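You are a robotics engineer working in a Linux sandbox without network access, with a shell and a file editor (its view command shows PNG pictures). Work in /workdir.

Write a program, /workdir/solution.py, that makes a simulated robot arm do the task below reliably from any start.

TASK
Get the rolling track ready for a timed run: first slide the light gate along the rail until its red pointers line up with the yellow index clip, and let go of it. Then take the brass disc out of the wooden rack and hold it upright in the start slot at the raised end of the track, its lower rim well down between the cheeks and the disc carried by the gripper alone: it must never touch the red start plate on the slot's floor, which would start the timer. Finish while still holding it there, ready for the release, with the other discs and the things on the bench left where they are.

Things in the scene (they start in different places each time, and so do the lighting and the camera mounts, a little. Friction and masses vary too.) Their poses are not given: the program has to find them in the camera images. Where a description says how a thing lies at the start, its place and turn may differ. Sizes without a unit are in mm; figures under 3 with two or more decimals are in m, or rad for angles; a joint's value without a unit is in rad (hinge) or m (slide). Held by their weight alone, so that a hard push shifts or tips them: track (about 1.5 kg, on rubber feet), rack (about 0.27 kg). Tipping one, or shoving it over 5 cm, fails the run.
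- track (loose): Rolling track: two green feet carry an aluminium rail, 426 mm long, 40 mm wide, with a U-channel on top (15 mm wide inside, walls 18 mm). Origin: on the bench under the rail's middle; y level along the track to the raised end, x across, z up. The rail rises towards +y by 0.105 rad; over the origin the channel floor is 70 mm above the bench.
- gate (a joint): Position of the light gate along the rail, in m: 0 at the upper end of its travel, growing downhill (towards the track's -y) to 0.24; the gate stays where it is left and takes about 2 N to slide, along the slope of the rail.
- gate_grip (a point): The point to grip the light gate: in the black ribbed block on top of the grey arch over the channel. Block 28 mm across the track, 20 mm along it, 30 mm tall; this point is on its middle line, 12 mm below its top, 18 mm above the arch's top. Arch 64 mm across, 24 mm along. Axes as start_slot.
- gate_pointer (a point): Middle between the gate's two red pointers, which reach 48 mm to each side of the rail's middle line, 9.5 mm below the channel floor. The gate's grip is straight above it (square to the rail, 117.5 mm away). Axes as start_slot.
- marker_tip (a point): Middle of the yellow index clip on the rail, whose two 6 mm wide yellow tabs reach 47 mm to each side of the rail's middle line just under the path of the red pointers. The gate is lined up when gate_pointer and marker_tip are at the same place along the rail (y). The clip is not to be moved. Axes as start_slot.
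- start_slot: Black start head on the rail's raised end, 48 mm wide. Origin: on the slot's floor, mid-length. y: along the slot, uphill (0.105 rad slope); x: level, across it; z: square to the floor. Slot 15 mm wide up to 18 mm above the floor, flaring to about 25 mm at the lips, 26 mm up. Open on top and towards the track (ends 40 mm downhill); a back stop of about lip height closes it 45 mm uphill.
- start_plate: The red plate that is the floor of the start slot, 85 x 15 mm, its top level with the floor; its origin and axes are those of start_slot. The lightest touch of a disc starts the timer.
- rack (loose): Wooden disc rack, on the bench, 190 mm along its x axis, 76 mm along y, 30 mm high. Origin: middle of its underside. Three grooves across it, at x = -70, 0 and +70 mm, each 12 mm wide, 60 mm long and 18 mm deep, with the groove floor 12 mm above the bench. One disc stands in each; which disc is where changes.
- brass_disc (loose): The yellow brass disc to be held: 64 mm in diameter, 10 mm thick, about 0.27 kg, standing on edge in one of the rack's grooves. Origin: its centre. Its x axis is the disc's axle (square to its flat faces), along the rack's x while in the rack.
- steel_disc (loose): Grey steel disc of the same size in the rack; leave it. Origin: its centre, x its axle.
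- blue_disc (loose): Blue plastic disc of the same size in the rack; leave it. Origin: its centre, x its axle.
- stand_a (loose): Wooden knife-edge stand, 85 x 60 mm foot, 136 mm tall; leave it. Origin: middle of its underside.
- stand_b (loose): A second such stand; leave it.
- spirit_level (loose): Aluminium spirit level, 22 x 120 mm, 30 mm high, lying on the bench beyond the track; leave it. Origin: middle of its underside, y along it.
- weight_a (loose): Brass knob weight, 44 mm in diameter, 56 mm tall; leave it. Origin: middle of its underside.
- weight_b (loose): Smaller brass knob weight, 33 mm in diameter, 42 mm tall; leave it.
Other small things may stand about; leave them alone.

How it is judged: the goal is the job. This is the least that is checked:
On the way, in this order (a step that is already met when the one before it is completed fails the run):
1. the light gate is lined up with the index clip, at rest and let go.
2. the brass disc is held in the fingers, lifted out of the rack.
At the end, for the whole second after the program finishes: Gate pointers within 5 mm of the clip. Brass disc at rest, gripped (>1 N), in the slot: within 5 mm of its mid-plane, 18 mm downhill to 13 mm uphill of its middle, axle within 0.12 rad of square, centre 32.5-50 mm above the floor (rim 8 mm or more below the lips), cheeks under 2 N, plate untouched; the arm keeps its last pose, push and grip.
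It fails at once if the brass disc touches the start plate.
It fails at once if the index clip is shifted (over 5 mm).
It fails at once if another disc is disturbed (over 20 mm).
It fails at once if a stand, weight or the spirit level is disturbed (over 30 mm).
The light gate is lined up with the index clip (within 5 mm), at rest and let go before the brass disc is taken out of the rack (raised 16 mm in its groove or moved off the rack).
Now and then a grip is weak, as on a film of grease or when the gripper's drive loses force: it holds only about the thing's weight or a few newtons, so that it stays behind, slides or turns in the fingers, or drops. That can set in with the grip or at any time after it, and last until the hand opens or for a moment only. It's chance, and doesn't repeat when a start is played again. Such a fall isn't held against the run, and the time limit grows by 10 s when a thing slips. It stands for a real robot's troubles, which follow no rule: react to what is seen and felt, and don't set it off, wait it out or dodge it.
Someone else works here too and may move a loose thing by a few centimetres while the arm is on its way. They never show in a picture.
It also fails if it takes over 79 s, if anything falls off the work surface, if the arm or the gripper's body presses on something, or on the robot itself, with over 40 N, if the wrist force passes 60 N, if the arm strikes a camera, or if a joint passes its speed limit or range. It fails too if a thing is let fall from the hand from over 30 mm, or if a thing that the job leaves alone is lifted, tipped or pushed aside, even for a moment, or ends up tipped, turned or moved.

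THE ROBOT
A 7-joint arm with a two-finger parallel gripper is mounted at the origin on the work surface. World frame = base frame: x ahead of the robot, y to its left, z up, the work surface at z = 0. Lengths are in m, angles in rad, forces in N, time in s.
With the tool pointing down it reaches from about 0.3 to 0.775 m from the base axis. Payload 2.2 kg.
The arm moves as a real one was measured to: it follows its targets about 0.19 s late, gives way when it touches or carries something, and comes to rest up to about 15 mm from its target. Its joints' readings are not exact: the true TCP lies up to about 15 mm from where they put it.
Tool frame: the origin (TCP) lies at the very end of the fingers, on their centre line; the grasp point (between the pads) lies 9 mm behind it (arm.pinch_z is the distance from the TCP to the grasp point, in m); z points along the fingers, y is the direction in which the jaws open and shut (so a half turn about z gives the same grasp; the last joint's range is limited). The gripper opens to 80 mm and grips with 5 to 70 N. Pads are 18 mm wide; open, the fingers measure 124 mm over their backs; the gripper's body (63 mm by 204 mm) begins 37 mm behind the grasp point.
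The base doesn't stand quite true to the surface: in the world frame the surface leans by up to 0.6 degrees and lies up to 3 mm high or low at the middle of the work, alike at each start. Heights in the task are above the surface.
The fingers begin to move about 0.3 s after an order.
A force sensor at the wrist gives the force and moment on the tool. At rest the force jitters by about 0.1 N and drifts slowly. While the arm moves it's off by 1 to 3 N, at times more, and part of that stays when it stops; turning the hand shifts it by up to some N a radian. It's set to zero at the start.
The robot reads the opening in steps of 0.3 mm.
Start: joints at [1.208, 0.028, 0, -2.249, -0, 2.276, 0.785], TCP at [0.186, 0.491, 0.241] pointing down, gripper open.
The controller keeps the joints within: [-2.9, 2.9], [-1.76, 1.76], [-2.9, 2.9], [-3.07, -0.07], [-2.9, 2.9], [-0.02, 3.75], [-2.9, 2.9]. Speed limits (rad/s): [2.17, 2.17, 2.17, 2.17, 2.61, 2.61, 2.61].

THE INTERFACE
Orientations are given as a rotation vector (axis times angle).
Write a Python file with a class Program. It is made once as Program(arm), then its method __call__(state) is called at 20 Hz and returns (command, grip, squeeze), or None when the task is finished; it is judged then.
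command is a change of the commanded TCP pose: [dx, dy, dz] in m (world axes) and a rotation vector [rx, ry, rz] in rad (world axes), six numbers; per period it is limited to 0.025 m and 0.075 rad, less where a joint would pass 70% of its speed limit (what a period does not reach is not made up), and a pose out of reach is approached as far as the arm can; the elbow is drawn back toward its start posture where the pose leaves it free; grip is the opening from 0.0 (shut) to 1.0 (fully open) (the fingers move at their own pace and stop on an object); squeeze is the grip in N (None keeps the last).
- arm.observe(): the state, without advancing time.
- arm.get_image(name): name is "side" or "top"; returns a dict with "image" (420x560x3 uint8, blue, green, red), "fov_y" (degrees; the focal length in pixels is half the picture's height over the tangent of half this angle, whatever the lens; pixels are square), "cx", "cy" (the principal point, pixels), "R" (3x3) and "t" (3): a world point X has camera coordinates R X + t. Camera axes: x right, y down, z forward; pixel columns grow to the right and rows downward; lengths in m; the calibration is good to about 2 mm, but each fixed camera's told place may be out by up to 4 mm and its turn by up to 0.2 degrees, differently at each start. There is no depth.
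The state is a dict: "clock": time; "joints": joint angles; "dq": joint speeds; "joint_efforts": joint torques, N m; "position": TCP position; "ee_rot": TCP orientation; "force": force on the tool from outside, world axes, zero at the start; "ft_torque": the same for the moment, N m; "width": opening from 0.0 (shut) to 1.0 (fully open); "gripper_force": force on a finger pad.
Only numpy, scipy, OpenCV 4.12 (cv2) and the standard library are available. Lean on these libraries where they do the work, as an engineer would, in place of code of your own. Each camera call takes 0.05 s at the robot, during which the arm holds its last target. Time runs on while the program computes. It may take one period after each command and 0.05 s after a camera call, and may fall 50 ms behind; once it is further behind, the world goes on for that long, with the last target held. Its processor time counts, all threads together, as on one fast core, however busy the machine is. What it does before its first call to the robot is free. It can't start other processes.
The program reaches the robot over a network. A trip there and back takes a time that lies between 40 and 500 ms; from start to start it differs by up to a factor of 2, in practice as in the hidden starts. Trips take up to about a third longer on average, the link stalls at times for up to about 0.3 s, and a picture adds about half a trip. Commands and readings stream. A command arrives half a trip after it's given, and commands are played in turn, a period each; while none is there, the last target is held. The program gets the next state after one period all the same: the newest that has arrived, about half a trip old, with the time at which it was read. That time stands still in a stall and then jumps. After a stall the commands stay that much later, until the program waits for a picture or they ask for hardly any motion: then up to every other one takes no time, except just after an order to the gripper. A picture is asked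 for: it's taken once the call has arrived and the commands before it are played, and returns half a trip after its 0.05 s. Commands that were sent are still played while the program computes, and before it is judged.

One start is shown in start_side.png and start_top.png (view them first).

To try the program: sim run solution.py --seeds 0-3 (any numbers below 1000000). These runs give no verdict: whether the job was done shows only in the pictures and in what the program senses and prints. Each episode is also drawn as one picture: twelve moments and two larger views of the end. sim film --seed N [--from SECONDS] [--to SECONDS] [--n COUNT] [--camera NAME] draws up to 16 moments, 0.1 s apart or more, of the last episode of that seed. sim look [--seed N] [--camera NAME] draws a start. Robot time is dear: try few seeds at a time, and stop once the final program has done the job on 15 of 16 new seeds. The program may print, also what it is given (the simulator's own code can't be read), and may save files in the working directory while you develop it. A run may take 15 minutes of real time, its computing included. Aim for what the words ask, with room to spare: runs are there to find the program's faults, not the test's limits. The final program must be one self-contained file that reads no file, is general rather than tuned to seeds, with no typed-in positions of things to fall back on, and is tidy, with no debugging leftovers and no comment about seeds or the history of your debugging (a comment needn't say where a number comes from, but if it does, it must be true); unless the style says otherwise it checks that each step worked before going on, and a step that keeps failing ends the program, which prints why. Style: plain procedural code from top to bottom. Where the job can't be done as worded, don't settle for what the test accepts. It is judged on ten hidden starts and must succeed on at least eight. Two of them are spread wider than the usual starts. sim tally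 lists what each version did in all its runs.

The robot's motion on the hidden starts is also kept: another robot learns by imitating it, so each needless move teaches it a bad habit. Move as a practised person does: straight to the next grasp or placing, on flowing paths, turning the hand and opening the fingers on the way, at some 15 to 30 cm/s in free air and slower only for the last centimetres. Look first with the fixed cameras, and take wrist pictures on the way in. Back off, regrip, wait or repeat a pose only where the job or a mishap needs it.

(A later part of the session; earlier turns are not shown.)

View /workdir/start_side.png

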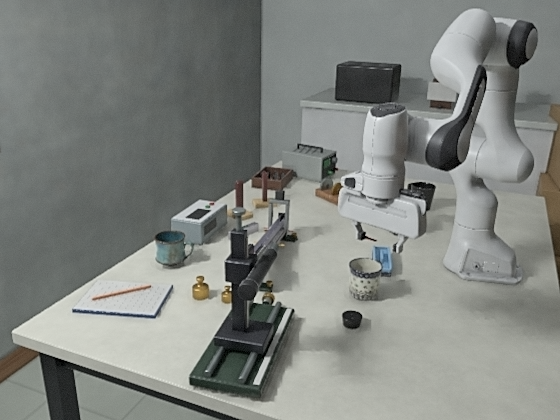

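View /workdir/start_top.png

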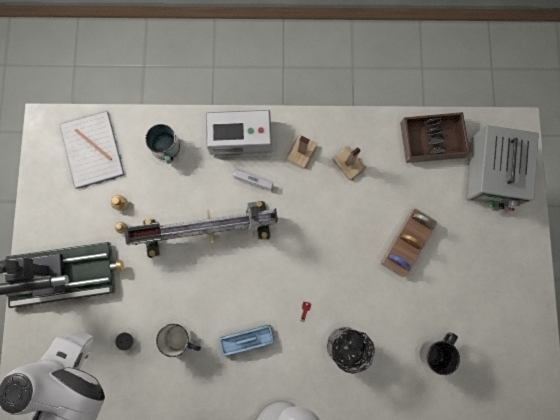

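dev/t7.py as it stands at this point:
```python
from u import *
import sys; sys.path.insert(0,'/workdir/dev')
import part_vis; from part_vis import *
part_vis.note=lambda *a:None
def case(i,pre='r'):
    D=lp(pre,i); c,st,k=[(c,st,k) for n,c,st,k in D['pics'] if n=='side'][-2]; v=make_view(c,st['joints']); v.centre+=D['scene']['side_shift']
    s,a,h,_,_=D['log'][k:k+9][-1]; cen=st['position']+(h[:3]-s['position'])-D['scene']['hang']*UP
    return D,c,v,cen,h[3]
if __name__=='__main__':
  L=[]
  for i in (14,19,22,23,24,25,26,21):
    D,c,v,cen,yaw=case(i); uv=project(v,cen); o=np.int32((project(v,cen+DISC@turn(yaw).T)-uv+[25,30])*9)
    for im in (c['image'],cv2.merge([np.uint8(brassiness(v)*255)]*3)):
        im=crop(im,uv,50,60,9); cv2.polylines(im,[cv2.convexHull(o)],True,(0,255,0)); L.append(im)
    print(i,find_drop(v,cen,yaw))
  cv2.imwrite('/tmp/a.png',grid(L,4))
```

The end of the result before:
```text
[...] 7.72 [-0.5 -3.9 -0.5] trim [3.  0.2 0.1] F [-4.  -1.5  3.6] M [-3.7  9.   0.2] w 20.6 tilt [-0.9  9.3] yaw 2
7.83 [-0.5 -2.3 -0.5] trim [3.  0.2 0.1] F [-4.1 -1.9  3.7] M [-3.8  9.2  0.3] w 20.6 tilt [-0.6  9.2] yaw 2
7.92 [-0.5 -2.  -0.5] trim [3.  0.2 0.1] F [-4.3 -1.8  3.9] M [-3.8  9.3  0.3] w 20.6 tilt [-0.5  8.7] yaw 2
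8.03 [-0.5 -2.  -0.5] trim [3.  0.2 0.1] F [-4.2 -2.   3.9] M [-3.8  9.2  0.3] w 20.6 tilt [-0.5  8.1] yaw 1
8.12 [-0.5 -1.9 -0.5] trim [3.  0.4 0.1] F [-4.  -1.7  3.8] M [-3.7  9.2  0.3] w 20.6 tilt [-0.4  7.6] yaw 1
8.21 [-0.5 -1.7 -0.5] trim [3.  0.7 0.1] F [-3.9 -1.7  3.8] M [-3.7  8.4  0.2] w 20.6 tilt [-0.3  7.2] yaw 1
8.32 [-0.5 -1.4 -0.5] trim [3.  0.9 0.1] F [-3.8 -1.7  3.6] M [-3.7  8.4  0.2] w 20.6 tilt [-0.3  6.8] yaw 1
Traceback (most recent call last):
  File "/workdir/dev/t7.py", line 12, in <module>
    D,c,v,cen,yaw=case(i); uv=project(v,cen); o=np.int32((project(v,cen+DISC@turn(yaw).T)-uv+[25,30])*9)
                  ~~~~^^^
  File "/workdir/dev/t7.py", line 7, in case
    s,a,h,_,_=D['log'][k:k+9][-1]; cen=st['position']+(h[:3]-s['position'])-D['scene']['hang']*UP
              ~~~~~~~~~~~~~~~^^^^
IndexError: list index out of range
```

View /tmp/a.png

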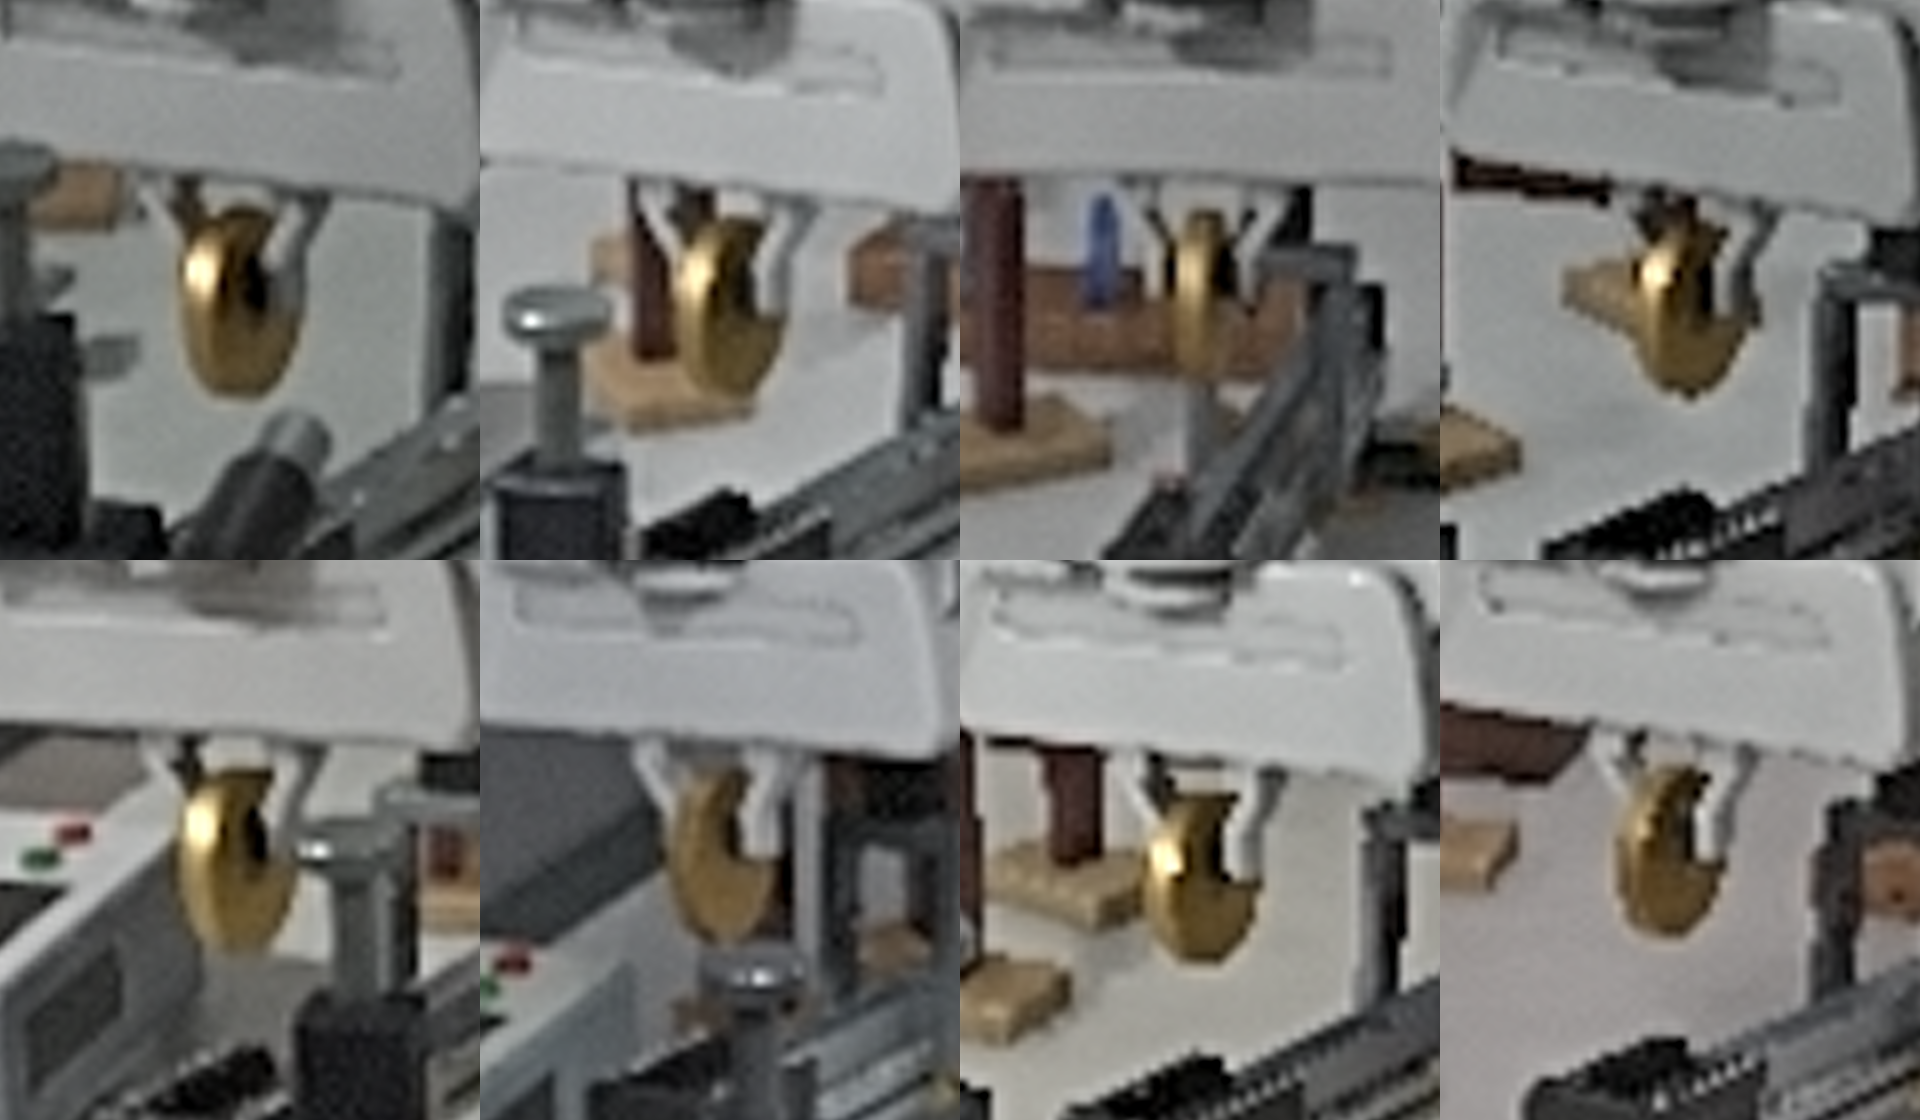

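```bash
cd /workdir; sed -i "s/D\['log'\]\[k:k+9\]\[-1\]/D['log'][:k+9][-1]/" dev/t7.py; python3 dev/t7.py
```

View /tmp/a.png

```text
14 -0.006
19 -0.0035
22 -0.008
23 -0.006
24 None
25 -0.005
26 -0.003
21 0.0005
```

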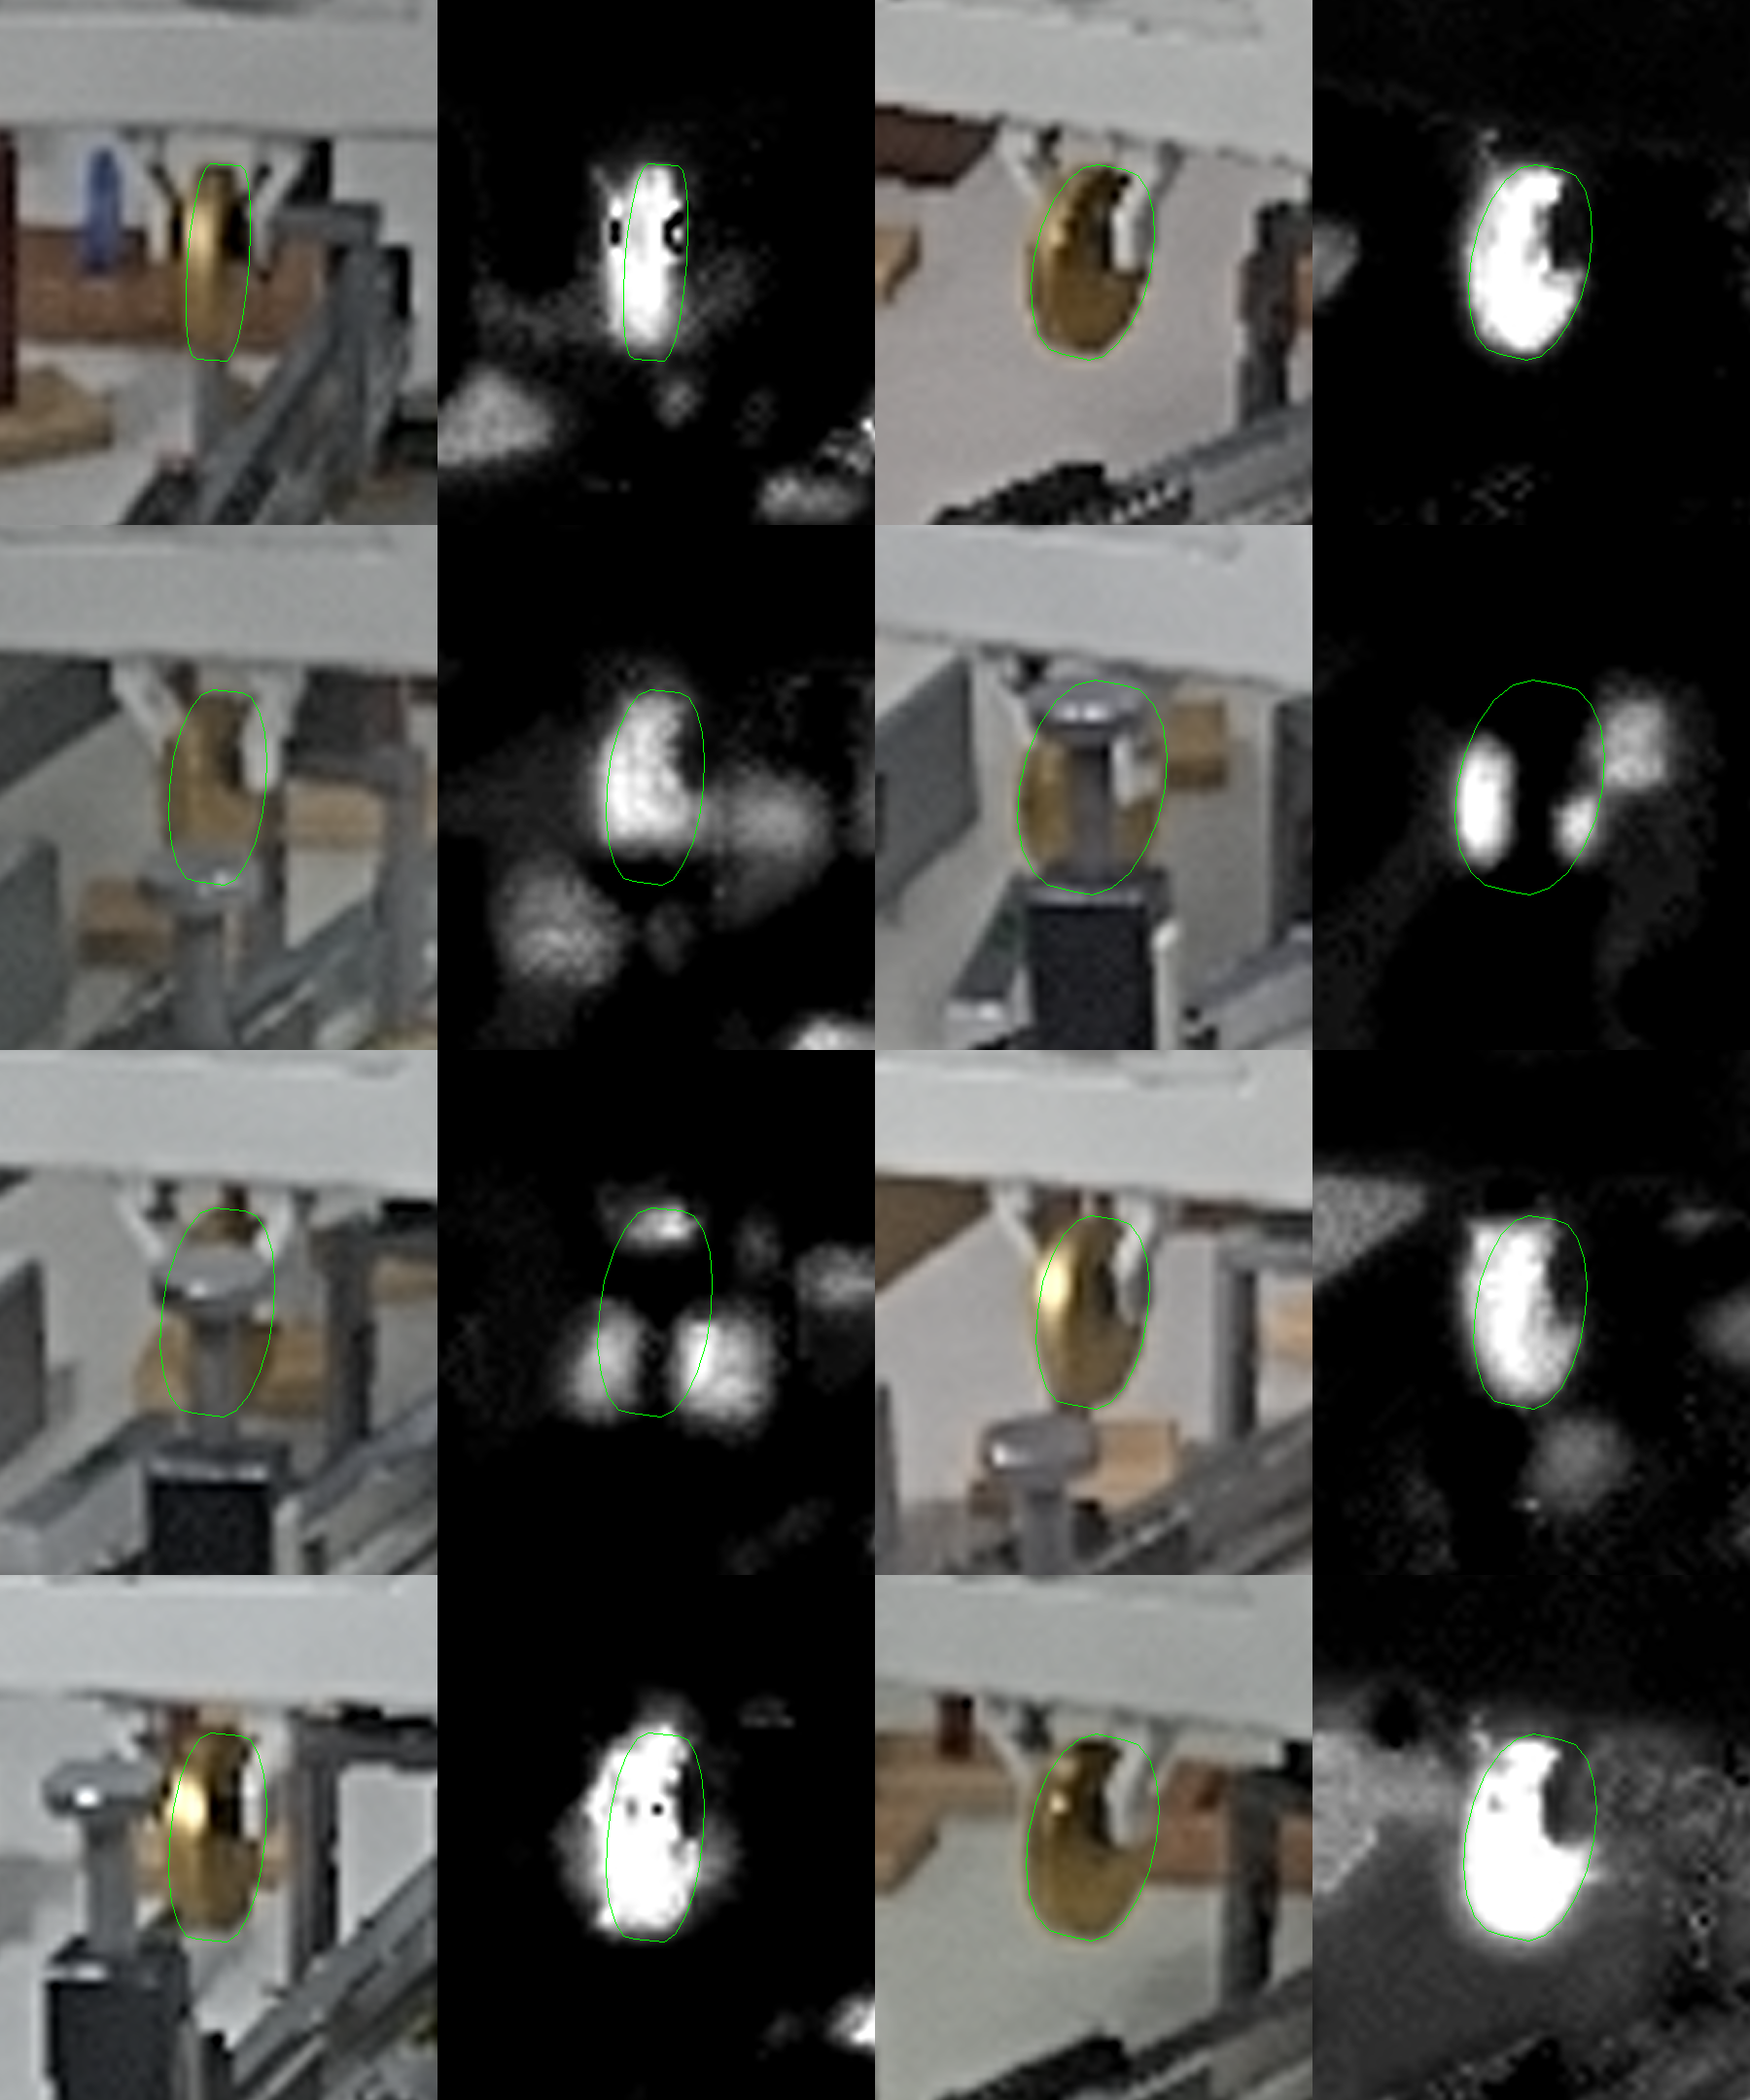

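```bash
cd /workdir; cat > dev/t8.py <<'E'
from t7 import *
def fd(side,centre,yaw,gain,ks,span,c=20):
    angles = np.linspace(-span, span, 41); outline = project(side, centre + DISC @ turn(yaw).T)
    outward = np.c_[np.sin(angles), np.cos(angles)]; rim = outline[(outline @ outward.T).argmax(0)]
    down = project(side, centre - MM * UP) - project(side, centre); drops = np.arange(-10, 40, 0.5)
    b,g,r = cv2.split(cv2.transform(side.image, np.linalg.inv(CHANNELS))); brass=np.clip((g-b-.6*abs(r-g))/(g+c)*gain,0,1)
    sample = lambda pixels: cv2.remap(brass, np.float32(pixels), None, cv2.INTER_LINEAR); edges=[]
    for across in np.arange(-2, 2.1, 0.5):
        pixels = rim + drops[:, None, None] * down + [across, 0]
        edges.append(sum(sample(pixels - k * outward) - sample(pixels + k * outward) for k in ks).mean(1) / len(ks))
    e=np.max(edges,0); return drops[e.argmax()],e.max()
C=[case(i) for i in (12,13,14,15,16,17,18,19,20,21,25,26,27)]
for gain,ks,span,c in [(6,(.8,1.6,2.4),1.3,20),(3,(.8,1.6,2.4),1.3,20),(3,(.7,1.4),1.3,20),(3,(.7,1.4),1.,20),(6,(.7,1.4),1.,20),(10,(.7,1.4),1.,20),(4,(.7,1.4),1.,0),(4,(.7,),1.,0),(4,(1,),.7,0)]:
    R=np.array([fd(v,cen,yaw,gain,ks,span,c+1) for D,_,v,cen,yaw in C]); print(gain,ks,span,c,R[:,0],'%.1f %.1f'%(R[:,0].mean(),R[:,0].std()),R[:,1].min().round(2))
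def ing(v,rack,discs):
    m=np.zeros(v.clear.shape,np.uint8); x=dict(rack_model(rack,discs))['brass']; cv2.fillConvexPoly(m,cv2.convexHull(np.int32(project(v,x)+.5)),1); m=(m&v.clear)>0
    return brassiness(v)[m].mean() if m.any() else -1
for i in range(12,28):
    D=lp('r',i); S=D['scene']; V={n:[make_view(c,st['joints']) for m,c,st,k in D['pics'] if m==n] for n in('top','side')}
    for v in V['side']: v.centre+=S['side_shift']
    print(i,np.array([ing(v,S['rack'],S['discs']) for v in (V['top'][0],V['side'][-3],V['top'][-1],V['side'][-1])]))
E
python3 dev/t8.py
```

```text
6 (0.8, 1.6, 2.4) 1.3 20 [ 0.   1.5 -6.   0.   0.  -1.5  0.5 -3.5 -0.5  0.5 -5.  -3.  -0.5] -1.3 2.2 0.53
3 (0.8, 1.6, 2.4) 1.3 20 [-1.  -2.  -6.5 -1.  -3.5 -1.5 -1.5 -4.  -1.5 -2.  -5.  -3.  -3.5] -2.8 1.6 0.27
3 (0.7, 1.4) 1.3 20 [-1.5 -1.5 -6.  -0.5 -4.   0.  -0.5 -4.  -1.5 -2.  -4.5 -3.5 -3.5] -2.5 1.8 0.2
3 (0.7, 1.4) 1.0 20 [-1.5 -1.5 -6.  -1.  -4.   0.  -0.5 -4.  -1.5 -2.  -4.5 -3.5 -3. ] -2.5 1.7 0.21
6 (0.7, 1.4) 1.0 20 [-1.   0.  -6.  -0.5 -0.5  0.  -0.5 -3.5 -1.  -0.5 -4.5 -3.  -1. ] -1.7 1.8 0.41
10 (0.7, 1.4) 1.0 20 [ 2.  10.  -4.   1.5  3.5  1.5  2.  -2.   2.5  4.  -3.  -1.5  2. ] 1.4 3.5 0.39
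4 (0.7, 1.4) 1.0 0 [-1.5 -1.5 -5.5 -1.  -3.   1.  -0.5 -4.  -1.5 -2.  -4.5 -3.5 -3. ] -2.3 1.7 0.35
4 (0.7,) 1.0 0 [-2.5 -1.5 -6.  -1.  -3.5  1.5 -0.5 -3.5 -1.5 -2.  -3.  -3.  -1. ] -2.1 1.7 0.28
4 (1,) 0.7 0 [-2.  -1.5 -5.5 -1.  -2.5  0.5  0.  -3.5 -1.5 -1.  -3.5 -4.  -2. ] -2.1 1.6 0.36
12 [0.55 0.82 0.03 0.14]
13 [0.44 0.53 0.01 0.02]
14 [ 0.57  0.17  0.03 -1.  ]
15 [0.37 0.68 0.01 0.07]
16 [0.62 0.61 0.02 0.16]
17 [0.36 0.53 0.   0.05]
18 [0.63 0.75 0.19 0.24]
19 [ 0.53  0.05  0.07 -1.  ]
20 [0.3  0.78 0.   0.19]
21 [ 0.48  0.72  0.   -1.  ]
22 [0.57 0.62 0.   0.1 ]
23 [0.6  0.78 0.07 0.13]
24 [0.24 0.74 0.01 0.13]
25 [0.4  0.68 0.   0.07]
26 [0.45 0.76 0.04 0.14]
27 [0.5  0.78 0.   0.08]
```

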